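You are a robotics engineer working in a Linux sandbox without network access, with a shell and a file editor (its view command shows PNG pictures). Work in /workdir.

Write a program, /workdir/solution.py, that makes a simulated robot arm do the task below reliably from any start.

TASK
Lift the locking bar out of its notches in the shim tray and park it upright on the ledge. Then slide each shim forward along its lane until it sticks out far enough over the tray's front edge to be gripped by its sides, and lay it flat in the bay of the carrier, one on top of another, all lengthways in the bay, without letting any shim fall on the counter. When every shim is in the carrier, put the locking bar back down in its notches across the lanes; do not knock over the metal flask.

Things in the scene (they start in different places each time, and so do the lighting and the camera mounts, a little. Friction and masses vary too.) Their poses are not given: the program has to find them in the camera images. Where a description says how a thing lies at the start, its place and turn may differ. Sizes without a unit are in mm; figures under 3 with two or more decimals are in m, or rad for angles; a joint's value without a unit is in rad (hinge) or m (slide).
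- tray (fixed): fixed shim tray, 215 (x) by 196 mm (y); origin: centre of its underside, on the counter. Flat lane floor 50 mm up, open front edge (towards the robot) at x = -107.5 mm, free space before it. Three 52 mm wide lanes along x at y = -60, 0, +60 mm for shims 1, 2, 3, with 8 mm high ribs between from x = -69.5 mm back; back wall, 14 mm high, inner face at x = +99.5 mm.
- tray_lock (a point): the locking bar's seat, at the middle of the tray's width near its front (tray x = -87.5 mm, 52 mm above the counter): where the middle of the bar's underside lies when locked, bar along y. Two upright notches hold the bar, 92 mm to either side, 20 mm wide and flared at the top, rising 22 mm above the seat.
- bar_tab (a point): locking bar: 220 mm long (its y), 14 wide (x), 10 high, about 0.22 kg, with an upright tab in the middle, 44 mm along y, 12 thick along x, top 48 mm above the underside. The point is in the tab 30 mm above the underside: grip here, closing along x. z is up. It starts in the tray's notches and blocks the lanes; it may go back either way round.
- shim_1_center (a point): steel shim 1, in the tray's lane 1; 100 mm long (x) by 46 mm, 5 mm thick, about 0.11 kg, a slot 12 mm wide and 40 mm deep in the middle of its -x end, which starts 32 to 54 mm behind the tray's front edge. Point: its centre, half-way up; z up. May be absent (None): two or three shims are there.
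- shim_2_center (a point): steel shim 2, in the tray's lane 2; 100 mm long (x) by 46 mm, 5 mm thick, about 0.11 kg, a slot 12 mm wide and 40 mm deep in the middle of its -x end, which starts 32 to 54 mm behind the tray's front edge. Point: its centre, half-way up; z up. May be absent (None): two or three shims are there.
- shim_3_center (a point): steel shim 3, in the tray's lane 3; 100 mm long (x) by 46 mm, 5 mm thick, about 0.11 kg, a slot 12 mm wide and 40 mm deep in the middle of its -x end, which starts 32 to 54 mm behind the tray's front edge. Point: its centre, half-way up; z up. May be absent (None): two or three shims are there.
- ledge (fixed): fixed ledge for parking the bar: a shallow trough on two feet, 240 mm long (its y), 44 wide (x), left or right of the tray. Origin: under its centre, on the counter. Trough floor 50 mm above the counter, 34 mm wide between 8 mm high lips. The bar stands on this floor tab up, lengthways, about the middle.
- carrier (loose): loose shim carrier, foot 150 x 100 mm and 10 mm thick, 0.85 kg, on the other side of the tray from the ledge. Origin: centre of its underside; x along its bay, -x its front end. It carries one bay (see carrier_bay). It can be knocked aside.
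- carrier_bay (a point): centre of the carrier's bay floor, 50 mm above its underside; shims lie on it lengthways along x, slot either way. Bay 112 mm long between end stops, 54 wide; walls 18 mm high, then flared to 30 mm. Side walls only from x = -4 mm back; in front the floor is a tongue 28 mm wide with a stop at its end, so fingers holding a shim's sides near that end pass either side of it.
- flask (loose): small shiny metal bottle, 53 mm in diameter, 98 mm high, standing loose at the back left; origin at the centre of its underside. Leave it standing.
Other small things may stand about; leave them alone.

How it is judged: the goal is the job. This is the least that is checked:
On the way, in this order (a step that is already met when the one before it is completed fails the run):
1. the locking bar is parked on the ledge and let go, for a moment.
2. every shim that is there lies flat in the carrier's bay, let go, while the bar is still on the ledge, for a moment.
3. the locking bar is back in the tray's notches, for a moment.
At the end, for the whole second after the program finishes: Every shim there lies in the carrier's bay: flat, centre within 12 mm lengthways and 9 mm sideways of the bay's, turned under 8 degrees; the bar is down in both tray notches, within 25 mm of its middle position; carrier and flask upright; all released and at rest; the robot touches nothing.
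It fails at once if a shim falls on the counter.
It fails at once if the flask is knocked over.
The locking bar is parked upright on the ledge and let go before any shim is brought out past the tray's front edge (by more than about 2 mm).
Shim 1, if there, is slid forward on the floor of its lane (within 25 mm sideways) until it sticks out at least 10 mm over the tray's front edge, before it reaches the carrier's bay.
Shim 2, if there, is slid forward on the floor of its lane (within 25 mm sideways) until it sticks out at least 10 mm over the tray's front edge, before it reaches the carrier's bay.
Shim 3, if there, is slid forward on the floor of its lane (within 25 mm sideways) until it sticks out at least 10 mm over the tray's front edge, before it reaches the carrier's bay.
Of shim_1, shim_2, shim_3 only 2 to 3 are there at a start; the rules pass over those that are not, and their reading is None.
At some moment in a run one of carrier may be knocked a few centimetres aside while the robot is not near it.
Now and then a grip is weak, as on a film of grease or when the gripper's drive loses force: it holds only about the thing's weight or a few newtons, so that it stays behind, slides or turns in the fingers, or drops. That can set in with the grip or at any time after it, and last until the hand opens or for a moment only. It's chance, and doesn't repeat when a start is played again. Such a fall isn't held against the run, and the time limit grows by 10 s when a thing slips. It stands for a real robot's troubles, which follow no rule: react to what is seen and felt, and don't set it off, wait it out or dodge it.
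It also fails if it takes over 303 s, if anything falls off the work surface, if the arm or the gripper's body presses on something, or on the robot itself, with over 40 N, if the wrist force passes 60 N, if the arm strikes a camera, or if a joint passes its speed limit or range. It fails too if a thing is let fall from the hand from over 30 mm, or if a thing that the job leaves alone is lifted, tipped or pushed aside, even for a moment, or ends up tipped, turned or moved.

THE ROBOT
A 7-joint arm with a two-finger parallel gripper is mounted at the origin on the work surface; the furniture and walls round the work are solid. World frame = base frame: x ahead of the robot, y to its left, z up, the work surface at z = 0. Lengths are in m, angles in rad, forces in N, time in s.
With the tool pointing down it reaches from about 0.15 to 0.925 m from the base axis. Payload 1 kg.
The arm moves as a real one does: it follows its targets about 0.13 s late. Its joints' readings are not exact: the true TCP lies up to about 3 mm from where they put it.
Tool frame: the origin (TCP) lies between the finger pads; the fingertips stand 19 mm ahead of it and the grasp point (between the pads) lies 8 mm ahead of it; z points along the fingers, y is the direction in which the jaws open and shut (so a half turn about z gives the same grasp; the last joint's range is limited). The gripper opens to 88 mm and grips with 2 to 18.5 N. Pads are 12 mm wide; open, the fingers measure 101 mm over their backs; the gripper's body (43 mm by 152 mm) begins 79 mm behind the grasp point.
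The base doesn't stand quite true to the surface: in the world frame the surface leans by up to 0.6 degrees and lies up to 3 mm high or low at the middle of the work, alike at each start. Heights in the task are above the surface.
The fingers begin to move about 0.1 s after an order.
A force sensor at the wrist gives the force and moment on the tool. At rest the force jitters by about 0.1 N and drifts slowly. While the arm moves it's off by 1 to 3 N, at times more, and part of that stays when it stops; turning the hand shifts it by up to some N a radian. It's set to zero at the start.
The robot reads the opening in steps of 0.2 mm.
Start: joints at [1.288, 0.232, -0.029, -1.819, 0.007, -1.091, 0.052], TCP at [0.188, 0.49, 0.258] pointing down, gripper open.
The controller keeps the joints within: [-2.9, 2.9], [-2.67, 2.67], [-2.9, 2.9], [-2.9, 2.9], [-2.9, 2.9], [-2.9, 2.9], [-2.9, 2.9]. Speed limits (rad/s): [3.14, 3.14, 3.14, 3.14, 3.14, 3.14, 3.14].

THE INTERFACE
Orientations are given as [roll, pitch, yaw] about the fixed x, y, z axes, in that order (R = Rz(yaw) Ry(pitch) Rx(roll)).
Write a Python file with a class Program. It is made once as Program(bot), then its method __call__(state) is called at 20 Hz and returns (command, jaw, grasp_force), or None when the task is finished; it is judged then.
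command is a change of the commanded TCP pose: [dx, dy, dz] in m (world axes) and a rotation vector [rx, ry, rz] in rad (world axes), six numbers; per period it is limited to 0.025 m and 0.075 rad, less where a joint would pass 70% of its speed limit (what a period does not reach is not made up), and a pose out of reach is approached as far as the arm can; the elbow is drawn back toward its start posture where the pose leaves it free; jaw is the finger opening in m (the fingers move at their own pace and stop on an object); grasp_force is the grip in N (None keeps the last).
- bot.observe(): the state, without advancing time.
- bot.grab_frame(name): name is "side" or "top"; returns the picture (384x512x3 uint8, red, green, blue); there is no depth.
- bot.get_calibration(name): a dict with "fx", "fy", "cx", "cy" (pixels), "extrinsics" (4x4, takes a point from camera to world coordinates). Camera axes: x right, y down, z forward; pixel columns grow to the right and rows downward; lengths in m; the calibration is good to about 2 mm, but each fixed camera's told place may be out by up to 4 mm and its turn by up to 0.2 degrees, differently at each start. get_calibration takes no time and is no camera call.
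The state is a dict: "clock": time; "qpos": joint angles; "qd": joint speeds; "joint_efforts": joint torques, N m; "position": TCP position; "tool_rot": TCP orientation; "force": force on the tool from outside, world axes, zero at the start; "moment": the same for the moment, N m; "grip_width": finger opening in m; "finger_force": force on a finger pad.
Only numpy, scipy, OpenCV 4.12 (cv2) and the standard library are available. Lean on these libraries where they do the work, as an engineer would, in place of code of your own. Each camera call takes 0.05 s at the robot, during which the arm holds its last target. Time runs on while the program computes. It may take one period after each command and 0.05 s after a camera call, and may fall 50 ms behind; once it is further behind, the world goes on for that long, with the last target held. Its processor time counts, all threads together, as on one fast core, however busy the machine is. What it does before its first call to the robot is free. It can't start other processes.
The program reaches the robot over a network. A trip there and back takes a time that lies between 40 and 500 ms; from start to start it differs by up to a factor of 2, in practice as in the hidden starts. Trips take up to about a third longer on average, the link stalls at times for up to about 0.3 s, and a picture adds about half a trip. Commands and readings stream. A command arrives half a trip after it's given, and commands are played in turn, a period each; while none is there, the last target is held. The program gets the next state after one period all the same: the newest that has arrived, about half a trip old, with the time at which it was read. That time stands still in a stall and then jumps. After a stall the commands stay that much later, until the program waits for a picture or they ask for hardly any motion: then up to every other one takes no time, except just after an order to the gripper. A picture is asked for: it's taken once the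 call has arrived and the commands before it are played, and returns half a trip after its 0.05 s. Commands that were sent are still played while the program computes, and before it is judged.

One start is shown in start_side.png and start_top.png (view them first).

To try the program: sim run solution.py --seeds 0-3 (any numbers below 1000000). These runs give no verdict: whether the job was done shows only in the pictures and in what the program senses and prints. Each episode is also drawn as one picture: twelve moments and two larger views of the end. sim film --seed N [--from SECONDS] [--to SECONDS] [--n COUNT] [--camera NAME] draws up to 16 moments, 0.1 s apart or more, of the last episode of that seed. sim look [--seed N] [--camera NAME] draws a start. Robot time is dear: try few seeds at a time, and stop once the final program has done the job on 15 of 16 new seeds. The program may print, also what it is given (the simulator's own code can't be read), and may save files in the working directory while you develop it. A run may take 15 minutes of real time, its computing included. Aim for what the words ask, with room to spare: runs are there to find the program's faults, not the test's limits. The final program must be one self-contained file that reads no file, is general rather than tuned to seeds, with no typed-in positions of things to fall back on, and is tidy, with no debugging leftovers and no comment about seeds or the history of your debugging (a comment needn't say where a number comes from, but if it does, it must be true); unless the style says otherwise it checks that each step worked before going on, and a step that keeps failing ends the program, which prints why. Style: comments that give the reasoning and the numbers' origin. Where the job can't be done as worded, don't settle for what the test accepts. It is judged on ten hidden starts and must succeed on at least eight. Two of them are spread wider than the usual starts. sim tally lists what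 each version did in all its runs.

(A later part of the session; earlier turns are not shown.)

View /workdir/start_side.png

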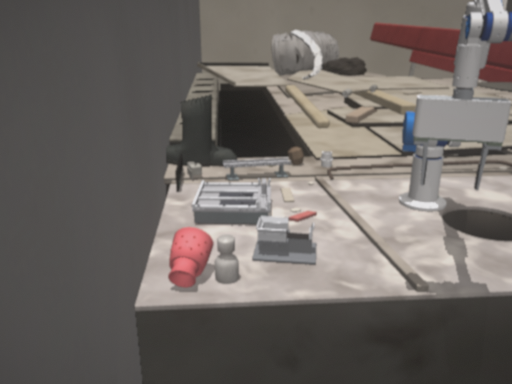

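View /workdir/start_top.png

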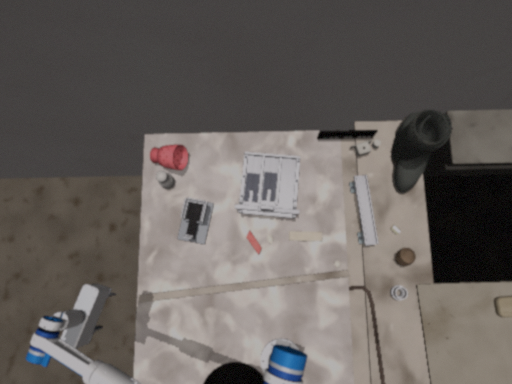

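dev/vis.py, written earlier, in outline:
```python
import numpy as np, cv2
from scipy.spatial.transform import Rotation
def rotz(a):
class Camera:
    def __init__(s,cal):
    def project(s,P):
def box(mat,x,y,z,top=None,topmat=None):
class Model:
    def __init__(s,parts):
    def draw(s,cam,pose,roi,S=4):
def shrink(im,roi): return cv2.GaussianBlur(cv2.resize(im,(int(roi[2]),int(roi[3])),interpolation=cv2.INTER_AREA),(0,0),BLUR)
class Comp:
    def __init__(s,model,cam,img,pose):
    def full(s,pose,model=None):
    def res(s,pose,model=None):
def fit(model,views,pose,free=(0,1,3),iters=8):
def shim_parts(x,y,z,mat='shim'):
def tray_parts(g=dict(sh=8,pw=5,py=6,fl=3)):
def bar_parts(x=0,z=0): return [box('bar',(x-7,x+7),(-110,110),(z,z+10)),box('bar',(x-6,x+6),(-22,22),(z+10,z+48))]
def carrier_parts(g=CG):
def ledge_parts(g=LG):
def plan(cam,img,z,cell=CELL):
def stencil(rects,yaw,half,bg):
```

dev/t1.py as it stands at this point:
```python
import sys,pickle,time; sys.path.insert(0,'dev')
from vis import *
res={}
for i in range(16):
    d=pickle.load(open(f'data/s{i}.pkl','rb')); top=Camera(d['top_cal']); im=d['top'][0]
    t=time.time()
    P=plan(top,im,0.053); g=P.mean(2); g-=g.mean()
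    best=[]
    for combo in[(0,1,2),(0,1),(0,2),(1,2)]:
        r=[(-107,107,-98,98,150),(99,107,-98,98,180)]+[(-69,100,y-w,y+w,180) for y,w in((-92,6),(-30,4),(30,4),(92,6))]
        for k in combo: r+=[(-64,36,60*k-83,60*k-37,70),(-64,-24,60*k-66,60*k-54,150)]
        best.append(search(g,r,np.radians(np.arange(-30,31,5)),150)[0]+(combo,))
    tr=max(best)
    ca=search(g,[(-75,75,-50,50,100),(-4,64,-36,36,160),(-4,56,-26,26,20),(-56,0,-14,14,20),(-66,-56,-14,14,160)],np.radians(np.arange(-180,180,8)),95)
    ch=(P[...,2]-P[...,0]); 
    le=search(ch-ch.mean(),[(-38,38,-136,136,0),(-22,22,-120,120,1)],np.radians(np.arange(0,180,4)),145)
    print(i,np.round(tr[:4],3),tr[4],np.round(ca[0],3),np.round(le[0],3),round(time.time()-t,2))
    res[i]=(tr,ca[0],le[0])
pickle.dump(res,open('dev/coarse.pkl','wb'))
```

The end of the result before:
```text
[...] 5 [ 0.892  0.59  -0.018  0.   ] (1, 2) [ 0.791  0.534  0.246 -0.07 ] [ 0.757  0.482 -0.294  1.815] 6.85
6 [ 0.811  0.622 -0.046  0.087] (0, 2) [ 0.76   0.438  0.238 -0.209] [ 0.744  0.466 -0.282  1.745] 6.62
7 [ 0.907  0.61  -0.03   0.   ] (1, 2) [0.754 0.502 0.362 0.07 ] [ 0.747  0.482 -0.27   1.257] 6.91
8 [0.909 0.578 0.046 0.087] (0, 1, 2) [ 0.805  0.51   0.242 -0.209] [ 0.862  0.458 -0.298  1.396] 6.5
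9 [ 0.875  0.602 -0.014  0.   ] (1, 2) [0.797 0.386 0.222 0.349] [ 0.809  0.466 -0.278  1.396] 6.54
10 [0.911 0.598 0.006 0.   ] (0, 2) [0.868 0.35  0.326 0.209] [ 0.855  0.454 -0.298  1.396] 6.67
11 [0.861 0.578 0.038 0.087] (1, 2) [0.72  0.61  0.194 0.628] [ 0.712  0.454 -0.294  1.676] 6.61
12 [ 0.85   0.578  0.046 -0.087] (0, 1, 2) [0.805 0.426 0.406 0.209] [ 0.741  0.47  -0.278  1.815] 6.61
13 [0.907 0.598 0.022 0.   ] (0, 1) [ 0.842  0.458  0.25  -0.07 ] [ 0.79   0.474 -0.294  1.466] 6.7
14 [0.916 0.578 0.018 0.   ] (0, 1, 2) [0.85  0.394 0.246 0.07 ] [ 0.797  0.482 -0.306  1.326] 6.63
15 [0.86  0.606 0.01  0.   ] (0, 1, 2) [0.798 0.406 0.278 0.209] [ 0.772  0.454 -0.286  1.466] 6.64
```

```bash
cd /workdir; cat >> dev/vis.py <<'E'
from scipy import fft
def bandpass(im): return im-cv2.GaussianBlur(im,(0,0),2.5)
class Finder:
    def __init__(s,rects,yaws,half,bg):
        s.yaws=yaws; s.shape=(360,216); s.T=[]; s.M=[]
        for a in yaws:
            M=(stencil([r[:4]+(1,) for r in rects],a,half,0)>.1).astype(np.float32)
            T=bandpass(stencil(rects,a,half,bg))*M; T/=np.linalg.norm(T)
            s.T.append(s.spec(T)); s.M.append(s.spec(M/M.sum()))
        s.k=M.sum()
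    def spec(s,K):
        n=len(K)//2; B=np.zeros(s.shape,np.float32); B[:len(K),:len(K)]=K
        return np.conj(fft.rfft2(np.roll(B,(-n,-n),(0,1))))
    def __call__(s,field,floor=3):
        f=bandpass(field); F=fft.rfft2(f,s.shape); Q=fft.rfft2(f*f,s.shape); out=[]
        for a,T,M in zip(s.yaws,s.T,s.M):
            sc=(fft.irfft2(F*T,s.shape)/np.sqrt(s.k*(np.abs(fft.irfft2(Q*M,s.shape))+floor**2)))[:NY,:NX]
            _,v,_,(i,j)=cv2.minMaxLoc(sc); out.append((v,X0+i*CELL,Y0+j*CELL,a))
        out.sort(reverse=True); keep=[]
        for o in out:
            if all(np.hypot(o[1]-k[1],o[2]-k[2])>.03 for k in keep): keep.append(o)
        return keep
E
cat > dev/t1.py <<'E'
import sys,pickle,time; sys.path.insert(0,'dev')
from vis import *
res={}
TF={}
for combo in[(0,1,2),(0,1),(0,2),(1,2)]:
    r=[(-107,107,-98,98,150),(99,107,-98,98,190)]+[(-69,100,y-w,y+w,190) for y,w in((-92,6),(-30,4),(30,4),(92,6))]
    for k in combo: r+=[(-64,36,60*k-83,60*k-37,90),(-64,-24,60*k-66,60*k-54,150)]
    TF[combo]=Finder(r,np.radians(np.arange(-30,31,5)),150,140)
CF=Finder([(-75,75,-50,50,100),(-4,64,-36,36,160),(-4,56,-26,26,20),(-56,0,-14,14,20),(-66,-56,-14,14,160)],np.radians(np.arange(-180,180,8)),95,140)
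LF=Finder([(-34,34,-132,132,0),(-22,22,-120,120,1)],np.radians(np.arange(0,180,4)),145,0)
for i in range(16):
    d=pickle.load(open(f'data/s{i}.pkl','rb')); top=Camera(d['top_cal']); im=d['top'][0]
    t=time.time()
    P=plan(top,im,0.053); g=P.mean(2)
    best=sorted([f(g)[0]+(c,) for c,f in TF.items()],reverse=True); tr=best[0]
    ca=CF(g); le=LF(P[...,2]-P[...,0],1.5)
    print(i,np.round(tr[:4],3),tr[4],round(best[1][0],2),np.round(ca[0],3),round(ca[1][0],2),np.round(le[0],3),round(le[1][0],2),round(time.time()-t,2))
    res[i]=(tr,ca[0],le[0])
pickle.dump(res,open('dev/coarse.pkl','wb'))
E
python3 dev/t1.py
```

```text
0 [ 0.796  0.61  -0.026 -0.175] (1, 2) 0.77 [0.679 0.506 0.202 0.07 ] 0.5 [ 0.606  0.49  -0.274  1.466] 0.4 0.21
1 [0.625 0.594 0.05  0.175] (0, 2) 0.58 [0.746 0.522 0.234 0.349] 0.54 [ 0.571  0.462 -0.298  1.676] 0.48 0.18
2 [ 0.732  0.59  -0.018 -0.087] (0, 1, 2) 0.7 [ 0.613  0.494  0.242 -0.628] 0.5 [ 0.462  0.466 -0.29   1.815] 0.44 0.17
3 [ 0.732  0.578 -0.03   0.   ] (0, 2) 0.67 [0.633 0.406 0.374 0.209] 0.47 [ 0.506  0.462 -0.286  1.606] 0.38 0.15
4 [0.722 0.582 0.046 0.   ] (1, 2) 0.72 [ 0.671  0.374  0.358 -0.07 ] 0.48 [ 0.619  0.438 -0.282  1.396] 0.42 0.14
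5 [ 0.654  0.586 -0.018 -0.087] (1, 2) 0.62 [ 0.647  0.534  0.246 -0.07 ] 0.47 [ 0.616  0.482 -0.294  1.815] 0.46 0.16
6 [ 0.622  0.622 -0.046  0.087] (0, 2) 0.55 [ 0.624  0.438  0.238 -0.209] 0.45 [ 0.542  0.466 -0.282  1.745] 0.38 0.15
7 [0.705 0.606 0.03  0.   ] (0, 1) 0.7 [0.59  0.502 0.362 0.07 ] 0.53 [ 0.494  0.482 -0.274  1.257] 0.41 0.17
8 [0.751 0.574 0.046 0.087] (0, 1, 2) 0.71 [ 0.668  0.51   0.242 -0.209] 0.48 [ 0.686  0.458 -0.298  1.396] 0.5 0.16
9 [0.712 0.602 0.046 0.   ] (0, 1) 0.7 [0.616 0.386 0.222 0.209] 0.46 [ 0.578  0.47  -0.282  1.396] 0.42 0.14
10 [0.777 0.598 0.006 0.   ] (0, 2) 0.72 [0.715 0.35  0.326 0.209] 0.52 [ 0.715  0.454 -0.302  1.396] 0.44 0.13
11 [0.768 0.578 0.038 0.087] (1, 2) 0.69 [0.522 0.446 0.398 0.209] 0.48 [ 0.457  0.454 -0.294  1.606] 0.43 0.15
12 [ 0.713  0.586  0.046 -0.087] (0, 1, 2) 0.67 [0.644 0.426 0.406 0.209] 0.49 [ 0.581  0.47  -0.278  1.815] 0.44 0.14
13 [0.736 0.602 0.022 0.   ] (0, 1) 0.73 [ 0.72   0.458  0.25  -0.07 ] 0.55 [ 0.612  0.474 -0.298  1.466] 0.39 0.19
14 [0.753 0.578 0.018 0.   ] (0, 1, 2) 0.7 [0.721 0.394 0.25  0.07 ] 0.51 [ 0.623  0.486 -0.31   1.326] 0.46 0.18
15 [0.653 0.61  0.01  0.   ] (0, 1, 2) 0.61 [0.64  0.406 0.278 0.209] 0.48 [ 0.588  0.454 -0.286  1.466] 0.4 0.19
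```

```bash
cd /workdir; cat > dev/t2.py <<'E'
import sys,pickle,time; sys.path.insert(0,'dev')
from vis import *
co=pickle.load(open('dev/coarse.pkl','rb'))
def sample(cam,img,pose,P):
    uv=cam.project(P*MM@rotz(pose[3]).T+pose[:3]).astype(np.float32)
    return cv2.remap(img.astype(np.float32),uv,None,cv2.INTER_LINEAR).mean(-1)
def shims(cam,img,pose):
    out={}
    xs=np.arange(-80,95.,.5)
    for k in range(3):
        X,Y=np.meshgrid(xs,60*(k-1)+np.array([-16,-13,13,16.]))
        p=sample(cam,img,pose,np.dstack([X,Y,0*X+54])).mean(0)
        ref=np.median(p[(xs>60)&(xs<85)]); dark=np.median(p[(xs>-45)&(xs<15)])
        if dark<.78*ref:
            g=np.gradient(p); sc=[g[i+200]-g[i] for i in range(len(xs)-200)]
            out[k]=xs[int(np.argmax(sc))]+50
        print('%.2f'%(dark/ref),end=' ')
    return out
def show(C,pose,k=5):
    ims=[]
    for c in C:
        a=np.hstack([c.img,c.full(pose),128+2*(c.img-c.full(pose))]); a=cv2.resize(np.clip(a,0,255).astype(np.uint8),None,fx=k,fy=k,interpolation=cv2.INTER_CUBIC)
        ims.append(a)
    W=1900
    return np.vstack([cv2.copyMakeBorder(a[:,:W],0,0,0,max(0,W-a.shape[1]),0) for a in ims])[...,::-1]
if __name__=='__main__':
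  out={}
  for i in range(16):
    d=pickle.load(open(f'data/s{i}.pkl','rb')); V=[(Camera(d[n+'_cal']),d[n][0]) for n in('top','side')]
    tr,ca,le=co[i]
    if i in(5,):tr=(0,tr[1],tr[2]+.06,tr[3])
    t=time.time()
    p=np.array([tr[1],tr[2],0,tr[3]])
    for _ in range(2):
        sh=shims(*V[0],p)
        M=Model(tray_parts()+bar_parts(-87.5,52)+sum([shim_parts(x,60*(k-1),50) for k,x in sh.items()],[]))
        p,C=fit(M,V[:1],p)
    p1=p; p,C=fit(M,V,p,(0,1,2,3))
    Mc=Model(carrier_parts()); pc1,_=fit(Mc,V[:1],[ca[1],ca[2],0,ca[3]]); pc,Cc=fit(Mc,V,pc1,(0,1,2,3))
    Ml=Model(ledge_parts()); pl1,_=fit(Ml,V[:1],[le[1],le[2],0,le[3]]); pl,Cl=fit(Ml,V,pl1,(0,1,2,3))
    f=lambda p:np.round(p*[1e3,1e3,1e3,57.3],1)
    print(i,sh,'\n  ',f(p),f(p-p1),f(pc),f(pc-pc1),f(pl),f(pl-pl1),round(time.time()-t,2))
    out[i]=(p,sh,pc,pl)
    if i in(0,10): cv2.imwrite(f'pics/f{i}.png',np.vstack([show(C,p),show(Cc,pc,6),show(Cl,pl,4)]))
  pickle.dump(out,open('dev/fine.pkl','wb'))
E
python3 dev/t2.py
```

View /workdir/pics/f10.png

```text
1.01 0.52 0.53 1.01 0.52 0.52 0 {1: np.float64(-12.5), 2: np.float64(-13.0)} 
   [605.7 -23.4  -6.3  -8.7] [ 0.8 -0.2 -6.3 -0.1] [504.8 201.4  -7.8   7. ] [-1.5  0.4 -7.8  0. ] [ 4.900e+02 -2.744e+02  4.000e-01  8.650e+01] [-0.2  0.1  0.4  0.6] 1.94
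0.57 0.99 0.57 0.58 0.99 0.57 1 {0: np.float64(-13.5), 2: np.float64(-20.5)} 
   [591.5  48.3  -1.    7.5] [ 0.9 -0.4 -1.  -0.1] [5.234e+02 2.343e+02 1.000e-01 1.940e+01] [1.4 0.1 0.1 0. ] [ 463.9 -296.7    0.6   97.7] [ 1.3  0.5  0.6 -0.1] 1.63
0.52 0.52 0.53 0.51 0.51 0.52 2 {0: np.float64(-20.0), 1: np.float64(-18.0), 2: np.float64(-6.0)} 
   [586.8 -19.9  -3.8  -7.2] [ 0.7 -0.4 -3.8 -0.1] [494.6 239.2  -9.1 -34.9] [ 1.4  0.8 -9.1 -0.6] [ 466.4 -285.8   -1.7  104.3] [ 0.2 -0.4 -1.7 -0.2] 2.05
0.50 1.03 0.49 0.50 1.03 0.49 3 {0: np.float64(-11.5), 2: np.float64(-20.5)} 
   [574.1 -29.6  -0.    1.5] [ 0. -0. -0.  0.] [403.7 372.3  -1.5  11. ] [-1.9 -0.2 -1.5 -0.2] [ 462.8 -285.6    0.5   92.9] [-0.1  0.1  0.5 -0.1] 1.31
1.01 0.54 0.53 1.02 0.54 0.53 4 {1: np.float64(-5.5), 2: np.float64(-8.5)} 
   [576.4  45.8  -3.8  -2.4] [ 1.1  0.1 -3.8 -0.3] [374.2 356.   -3.8  -7. ] [ 2.7 -0.2 -3.8 -0.1] [ 437.1 -279.9   -2.7   80.6] [ 0.3 -0.6 -2.7 -0. ] 1.88
0.49 0.50 1.05 0.49 0.50 1.05 5 {0: np.float64(-0.5), 1: np.float64(-7.0)} 
   [583.8  43.8  -3.1  -2.9] [ 1.4 -0.2 -3.1 -0.1] [532.5 245.4  -2.2  -5.8] [ 0.  -0.1 -2.2 -0.2] [ 481.7 -294.    -2.8  104.6] [-0.  -0.7 -2.8 -0.1] 1.52
0.54 1.01 0.54 0.53 1.01 0.54 6 {0: np.float64(-8.0), 2: np.float64(-16.5)} 
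   [615.6 -45.4  -5.2   4.9] [ 0.5 -0.2 -5.2  0. ] [436.8 237.8  -5.1 -16.2] [-0.9  0.6 -5.1 -0.2] [ 4.688e+02 -2.806e+02 -1.000e-01  9.930e+01] [ 0.1 -0.  -0.1  0. ] 1.56
0.52 0.52 1.05 0.52 0.51 1.05 7 {0: np.float64(-8.5), 1: np.float64(-13.0)} 
   [ 6.067e+02  3.080e+01 -1.900e+00  3.000e-01] [ 1.1 -0.1 -1.9 -0.1] [502.5 360.   -1.4  -3. ] [-0.2 -0.6 -1.4 -0.7] [ 479.4 -273.1   -1.5   74.4] [-0.9  0.  -1.5 -0. ] 1.4
0.46 0.46 0.46 0.46 0.46 0.46 8 {0: np.float64(-12.0), 1: np.float64(-9.5), 2: np.float64(-9.5)} 
   [573.   46.2   2.9   4.3] [ 0.1 -0.1  2.9 -0.4] [509.5 240.8   2.1 -15.3] [-0.3 -0.5  2.1 -0.2] [ 456.5 -297.4    2.3   79.1] [-0.2  0.5  2.3  0. ] 0.93
0.49 0.50 0.99 0.49 0.50 0.99 9 {0: np.float64(-14.0), 1: np.float64(-11.5)} 
   [ 5.944e+02  4.610e+01 -4.200e+00  1.000e-01] [ 0.2  0.1 -4.2 -0.3] [385.1 223.7  -7.2  14.2] [-1.6  0.7 -7.2 -0. ] [ 469.2 -279.8   -1.1   78.7] [-0.5 -0.1 -1.1  0.1] 1.17
0.65 1.04 0.63 0.63 1.03 0.62 10 {0: np.float64(-11.0), 2: np.float64(-11.5)} 
   [594.1   8.4  -7.5   2. ] [ 1.3 -0.1 -7.5  0.1] [347.6 327.6  -4.5   8.8] [-0.9  0.7 -4.5 -0.3] [ 454.4 -300.8   -5.5   79.3] [ 0.1 -1.2 -5.5  0. ] 1.1
1.00 0.48 0.49 0.99 0.47 0.47 11 {1: np.float64(-14.0), 2: np.float64(-13.5)} 
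   [575.   36.4  -1.3   3.7] [ 0.6 -0.  -1.3 -0.1] [445.6 395.7   0.    7.4] [ 1.5 -0.7  0.  -1.1] [ 4.556e+02 -2.936e+02 -2.000e-01  9.420e+01] [ 1.7  0.  -0.2  0.1] 1.25
0.49 0.49 0.49 0.49 0.49 0.49 12 {0: np.float64(-8.5), 1: np.float64(-24.0), 2: np.float64(-16.5)} 
   [583.   46.3  -1.7  -5.8] [ 1.1 -0.2 -1.7 -0.2] [425.  406.2   0.5   6.3] [-0.9 -0.4  0.5 -0.5] [ 471.2 -276.2   -1.1  104.8] [ 0.6 -0.2 -1.1  0. ] 1.13
0.56 0.56 1.03 0.55 0.55 1.04 13 {0: np.float64(-17.5), 1: np.float64(-12.5)} 
   [ 6.002e+02  2.450e+01 -1.700e+00  6.000e-01] [-0.6  0.1 -1.7  0.2] [ 4.561e+02  2.487e+02 -2.000e-01 -8.600e+00] [-2.9  0.  -0.2  0.1] [ 4.718e+02 -2.961e+02 -1.000e-01  8.370e+01] [-1.6  0.3 -0.1  0. ] 0.78
0.49 0.50 0.49 0.49 0.49 0.48 14 {0: np.float64(-18.0), 1: np.float64(-20.0), 2: np.float64(-10.5)} 
   [581.9  20.2  -3.1   2.9] [ 1.7 -0.2 -3.1 -0.3] [396.6 247.3  -1.1   4.3] [ 2.7 -0.4 -1.1 -0.4] [ 484.5 -309.4   -4.4   74.8] [ 0.7 -1.1 -4.4  0.1] 1.07
0.56 0.56 0.57 0.56 0.56 0.57 15 {0: np.float64(-13.5), 1: np.float64(-21.0), 2: np.float64(-10.0)} 
   [609.9  10.8  -4.5   2.8] [ 0.2 -0.  -4.5  0.1] [405.1 277.8  -3.7   7.2] [-1.3  0.3 -3.7 -0.3] [ 4.509e+02 -2.859e+02 -4.000e-01  8.390e+01] [-1.4 -0.1 -0.4 -0.1] 0.87
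```

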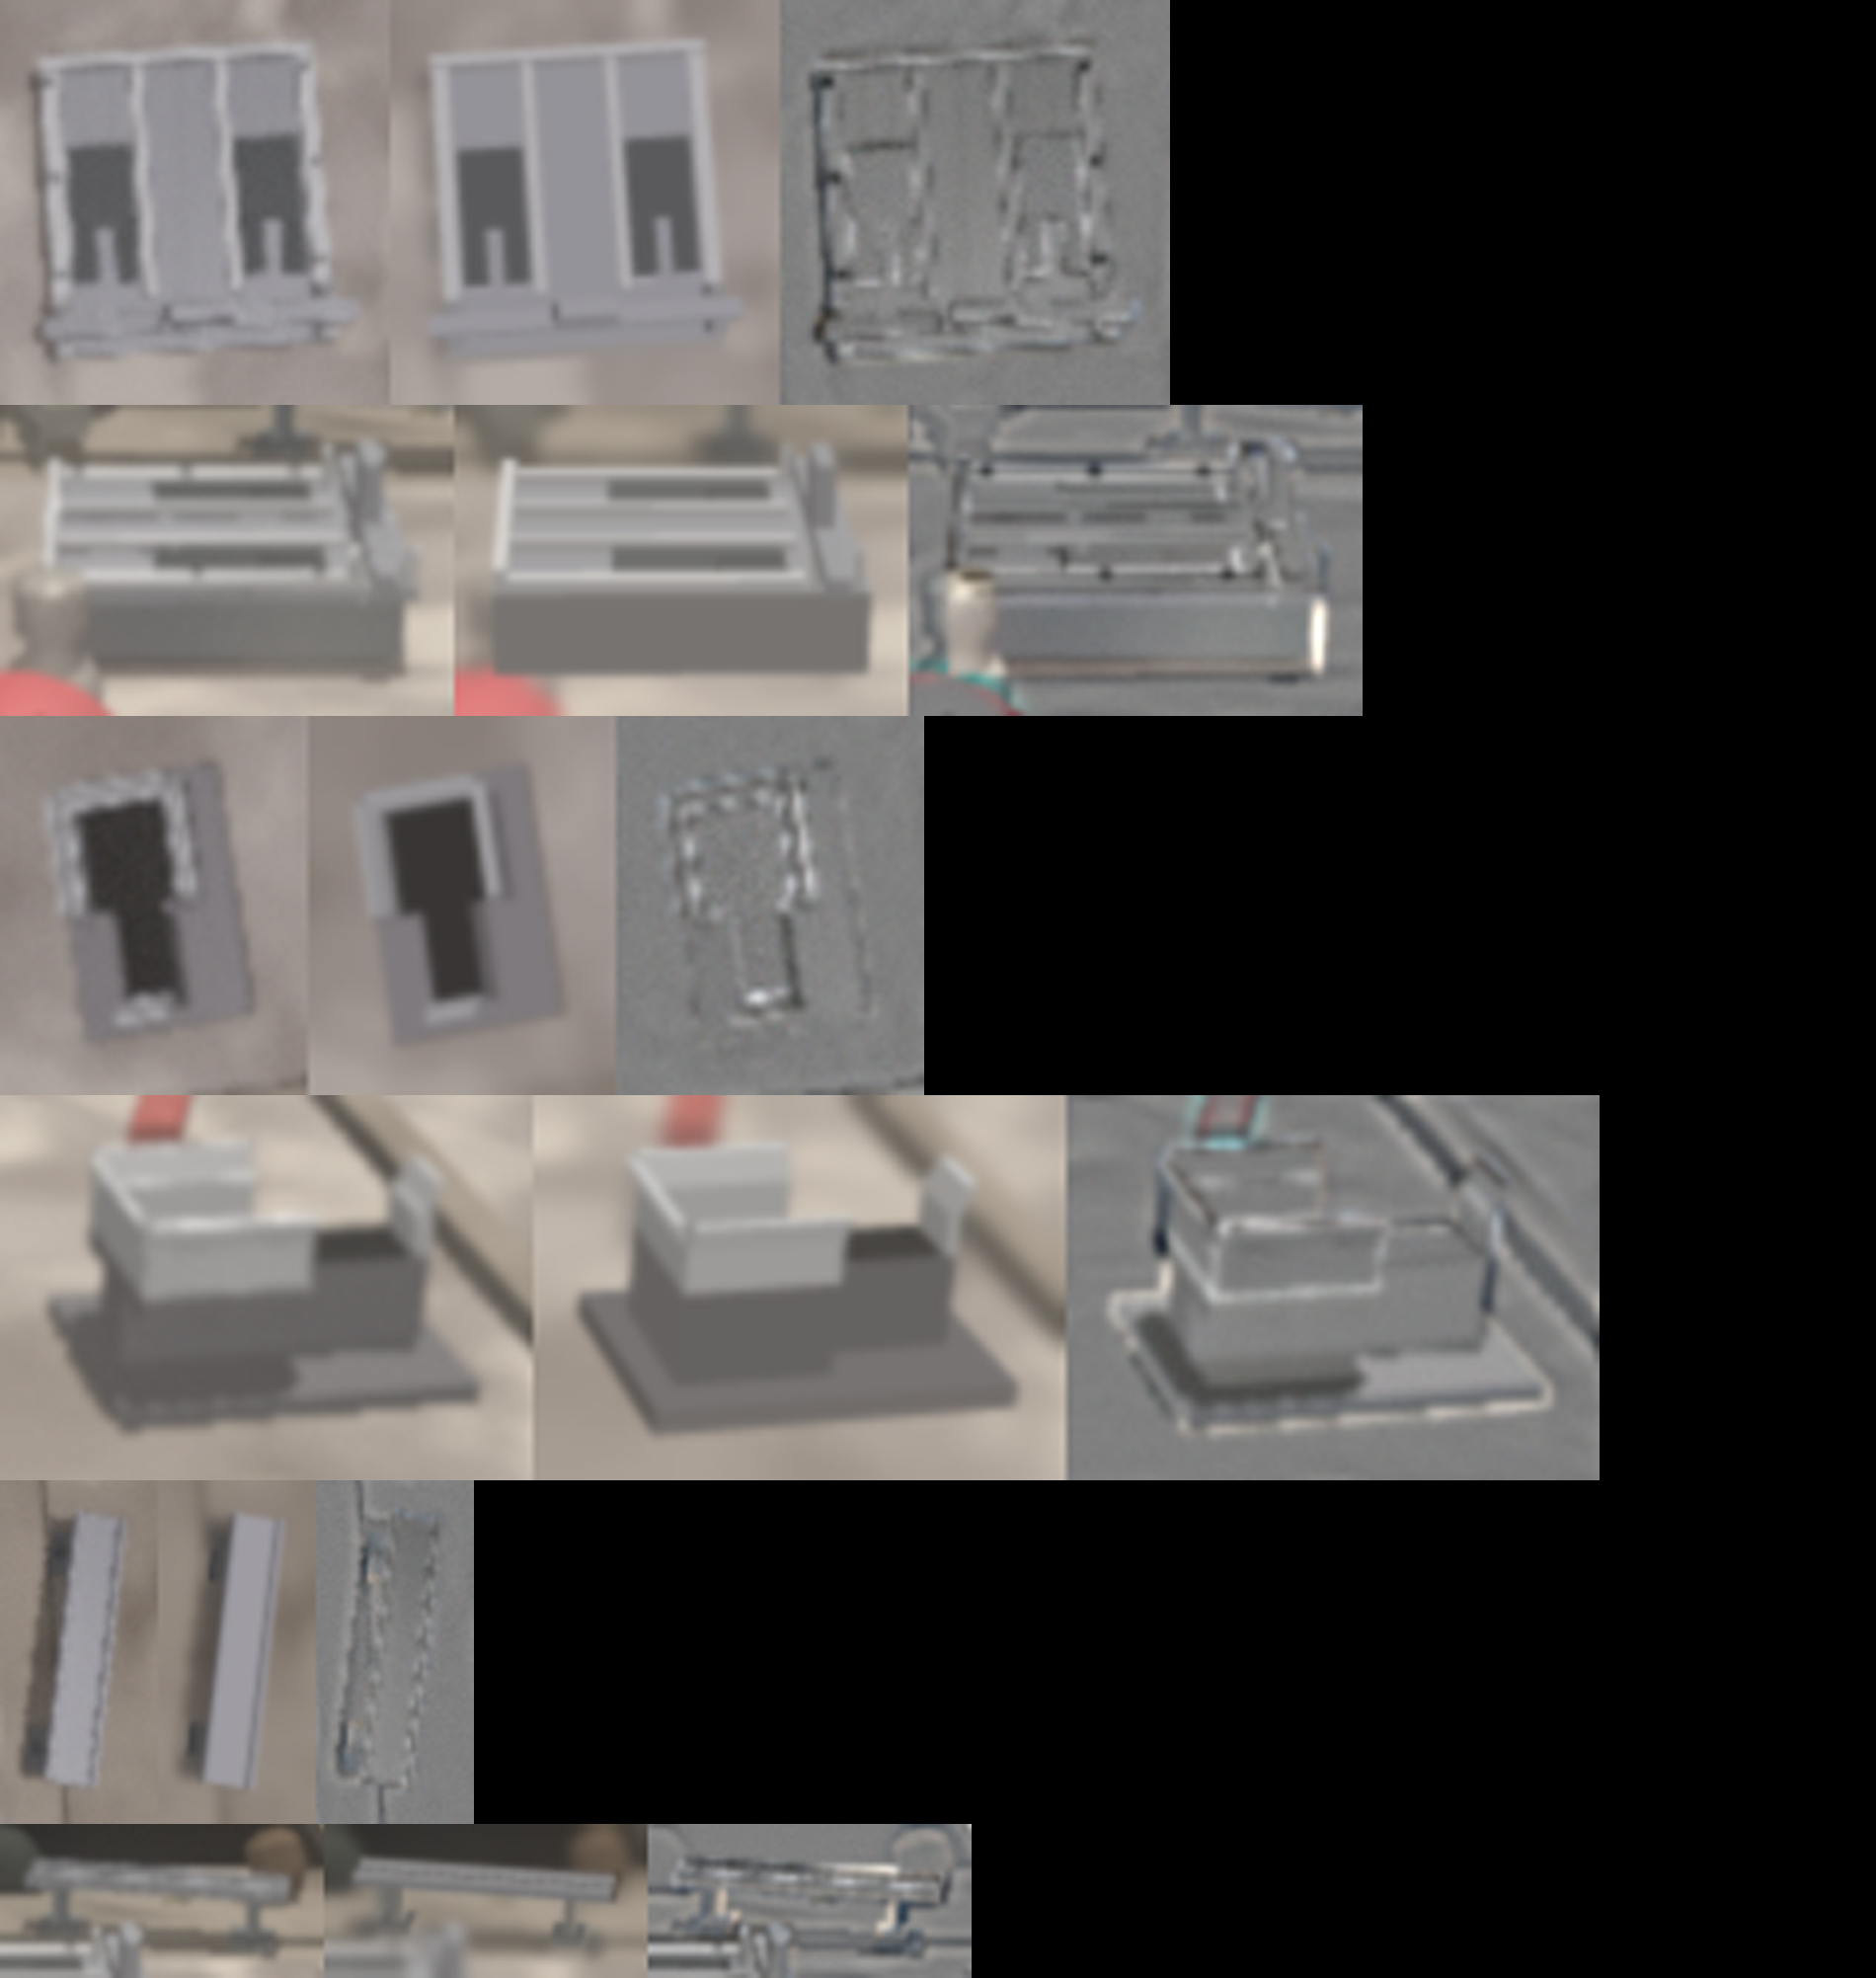

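```bash
cd /workdir; cat > dev/t3.py <<'E'
import sys,pickle,time; sys.path.insert(0,'dev')
import vis
from vis import *
from t2 import show
fi=pickle.load(open('dev/fine.pkl','rb'))
D=[pickle.load(open(f'data/s{i}.pkl','rb')) for i in range(16)]
def tp(g,sh):
    P=[box('base',(-107.5+g['ins'],107.5-g['insb']),(-98+g['iny'],98-g['iny']),(0,50-g['pl'])),box('floor',(-107.5,107.5),(-98,98),(50-g['pl'],50)),box('wall',(99.5,107.5),(-98,98),(50,64))]
    for s in(-1,1):
        P+=[box('wall',(-69.5,99.5),(30*s-4,30*s+4),(50,58)),box('wall',(-69.5,99.5),(92*s-6,92*s+6),(50,50+g['sh']))]
        for t in(-1,1):
            c=-87.5+t*(10+g['pw']/2)
            P+=[box('post',(c-g['pw']/2,c+g['pw']/2),(92*s-g['py'],92*s+g['py']),(50,74))]
    return P+bar_parts(-87.5,52)+sum([shim_parts(x,60*(k-1),50) for k,x in sh.items()],[])
def cp(g,sh):
    t,f=g['t'],g['fl']; sw=g['sw']; h=g['h']
    P=[box('foot',(-75,75),(-50,50),(0,10)),box('body',(g['x0'],g['bx']),(-g['bw'],g['bw']),(10,50),topmat='bay'),box('body',(-g['fx'],g['x0']),(-14,14),(10,50),topmat='bay')]
    for s in(-1,1):
        y=tuple(sorted((27*s,(27+t)*s))); yt=tuple(sorted(((27+f)*s,(27+f+g['tt'])*s)))
        P+=[box('wall',(-4,56+t),y,(50,68)),box('wall',(-4,56+t),y,(68,h),top=((-4,56+t),yt))]
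        x=tuple(sorted((56*s,(56+t)*s))); xt=tuple(sorted(((56+f)*s,(56+f+g['tt'])*s))); w=(-27-t,27+t) if s>0 else (-sw,sw)
        P+=[box('wall',x,w,(50,68)),box('wall',x,w,(68,h),top=(xt,w))]
    return P
which=sys.argv[1]
fn,g,idx={'t':(tp,dict(ins=4,insb=2,iny=2,pl=5,sh=8,pw=5,py=6),0),'c':(cp,dict(t=4,tt=4,fl=6,sw=14,bw=31,bx=60,fx=60,x0=-4,h=80),2),'l':(lambda g,s:ledge_parts(g),dict(LG),3)}[which]
g['blur']=7
items=[[(Camera(D[i][n+'_cal']),D[i][n][0]),fi[i][idx].copy(),fi[i][1]] for i in range(16) for n in('top','side')]
for it in range(10):
    H=0;b=0;E=[]
    for I in items:
        vis.BLUR=g['blur']/10
        I[1],(C,)=fit(Model(fn(g,I[2])),[I[0]],I[1],iters=2)
        M0=C.model
        def r(k,dv):
            gg=dict(g); gg[k]+=dv; vis.BLUR=gg['blur']/10; M=Model(fn(gg,I[2])); M.label=M0.label
            return C.res(I[1],M)
        J=np.stack([(r(k,.7)-r(k,-.7))/1.4 for k in g],1).astype(float); r0=r('blur',0)
        H=H+J.T@J; b=b+J.T@r0; E.append(np.sqrt((r0**2).mean()))
    d=np.clip(-1.5*np.linalg.solve(H+1e3*np.eye(len(g)),b),-2,2)
    for k,v in zip(g,d): g[k]+=v
    print(round(np.mean(E),2),{k:round(float(v),1) for k,v in g.items()})
ims=[]
for I in items[4:6]+items[22:24]:
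    p,C=fit(Model(fn(g,I[2])),[I[0]],I[1]); ims.append(show(C,p,6 if which=='c' else 5))
cv2.imwrite(f'pics/g{which}.png',np.vstack(ims))
E
for w in t c l; do python3 dev/t3.py $w > dev/g$w.log & done; wait; tail -n 4 dev/g?.log
```

View /workdir/pics/gc.png

```text
==> dev/gc.log <==
4.9 {'t': 7.7, 'tt': 6.4, 'fl': 6.3, 'sw': 12.1, 'bw': 35.1, 'bx': 62.4, 'fx': 63.0, 'x0': -4.0, 'h': 80.4, 'blur': 8.7}
4.9 {'t': 7.7, 'tt': 6.7, 'fl': 6.2, 'sw': 12.1, 'bw': 35.3, 'bx': 62.5, 'fx': 63.0, 'x0': -4.0, 'h': 80.3, 'blur': 8.6}
4.89 {'t': 7.7, 'tt': 6.8, 'fl': 6.1, 'sw': 12.1, 'bw': 35.3, 'bx': 62.6, 'fx': 63.0, 'x0': -4.0, 'h': 80.2, 'blur': 8.6}
4.89 {'t': 7.7, 'tt': 7.0, 'fl': 6.0, 'sw': 12.1, 'bw': 35.4, 'bx': 62.6, 'fx': 63.0, 'x0': -4.0, 'h': 80.2, 'blur': 8.6}

==> dev/gl.log <==
5.25 {'fy': 87.8, 'fw': 19.8, 'fx': 29.4, 'fh': 1.5, 'th': 6.7, 'lw': 5.6, 'lx': 9.3, 'blur': 10.0}
5.24 {'fy': 88.4, 'fw': 20.7, 'fx': 29.7, 'fh': 0.8, 'th': 6.7, 'lw': 5.7, 'lx': 9.8, 'blur': 10.2}
5.24 {'fy': 88.8, 'fw': 21.5, 'fx': 29.9, 'fh': 0.4, 'th': 6.8, 'lw': 5.6, 'lx': 10.1, 'blur': 10.2}
5.26 {'fy': 89.1, 'fw': 22.1, 'fx': 30.3, 'fh': 0.3, 'th': 6.7, 'lw': 5.6, 'lx': 9.5, 'blur': 10.3}

==> dev/gt.log <==
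5.3 {'ins': 4.1, 'insb': 6.5, 'iny': 4.4, 'pl': 5.4, 'sh': 8.4, 'pw': 7.9, 'py': 6.3, 'blur': 8.8}
5.3 {'ins': 4.1, 'insb': 6.7, 'iny': 4.6, 'pl': 5.3, 'sh': 8.4, 'pw': 8.0, 'py': 6.5, 'blur': 8.8}
5.29 {'ins': 4.2, 'insb': 6.8, 'iny': 4.7, 'pl': 5.3, 'sh': 8.4, 'pw': 8.0, 'py': 6.7, 'blur': 8.8}
5.29 {'ins': 4.2, 'insb': 6.9, 'iny': 4.8, 'pl': 5.3, 'sh': 8.4, 'pw': 8.1, 'py': 6.9, 'blur': 8.8}
```

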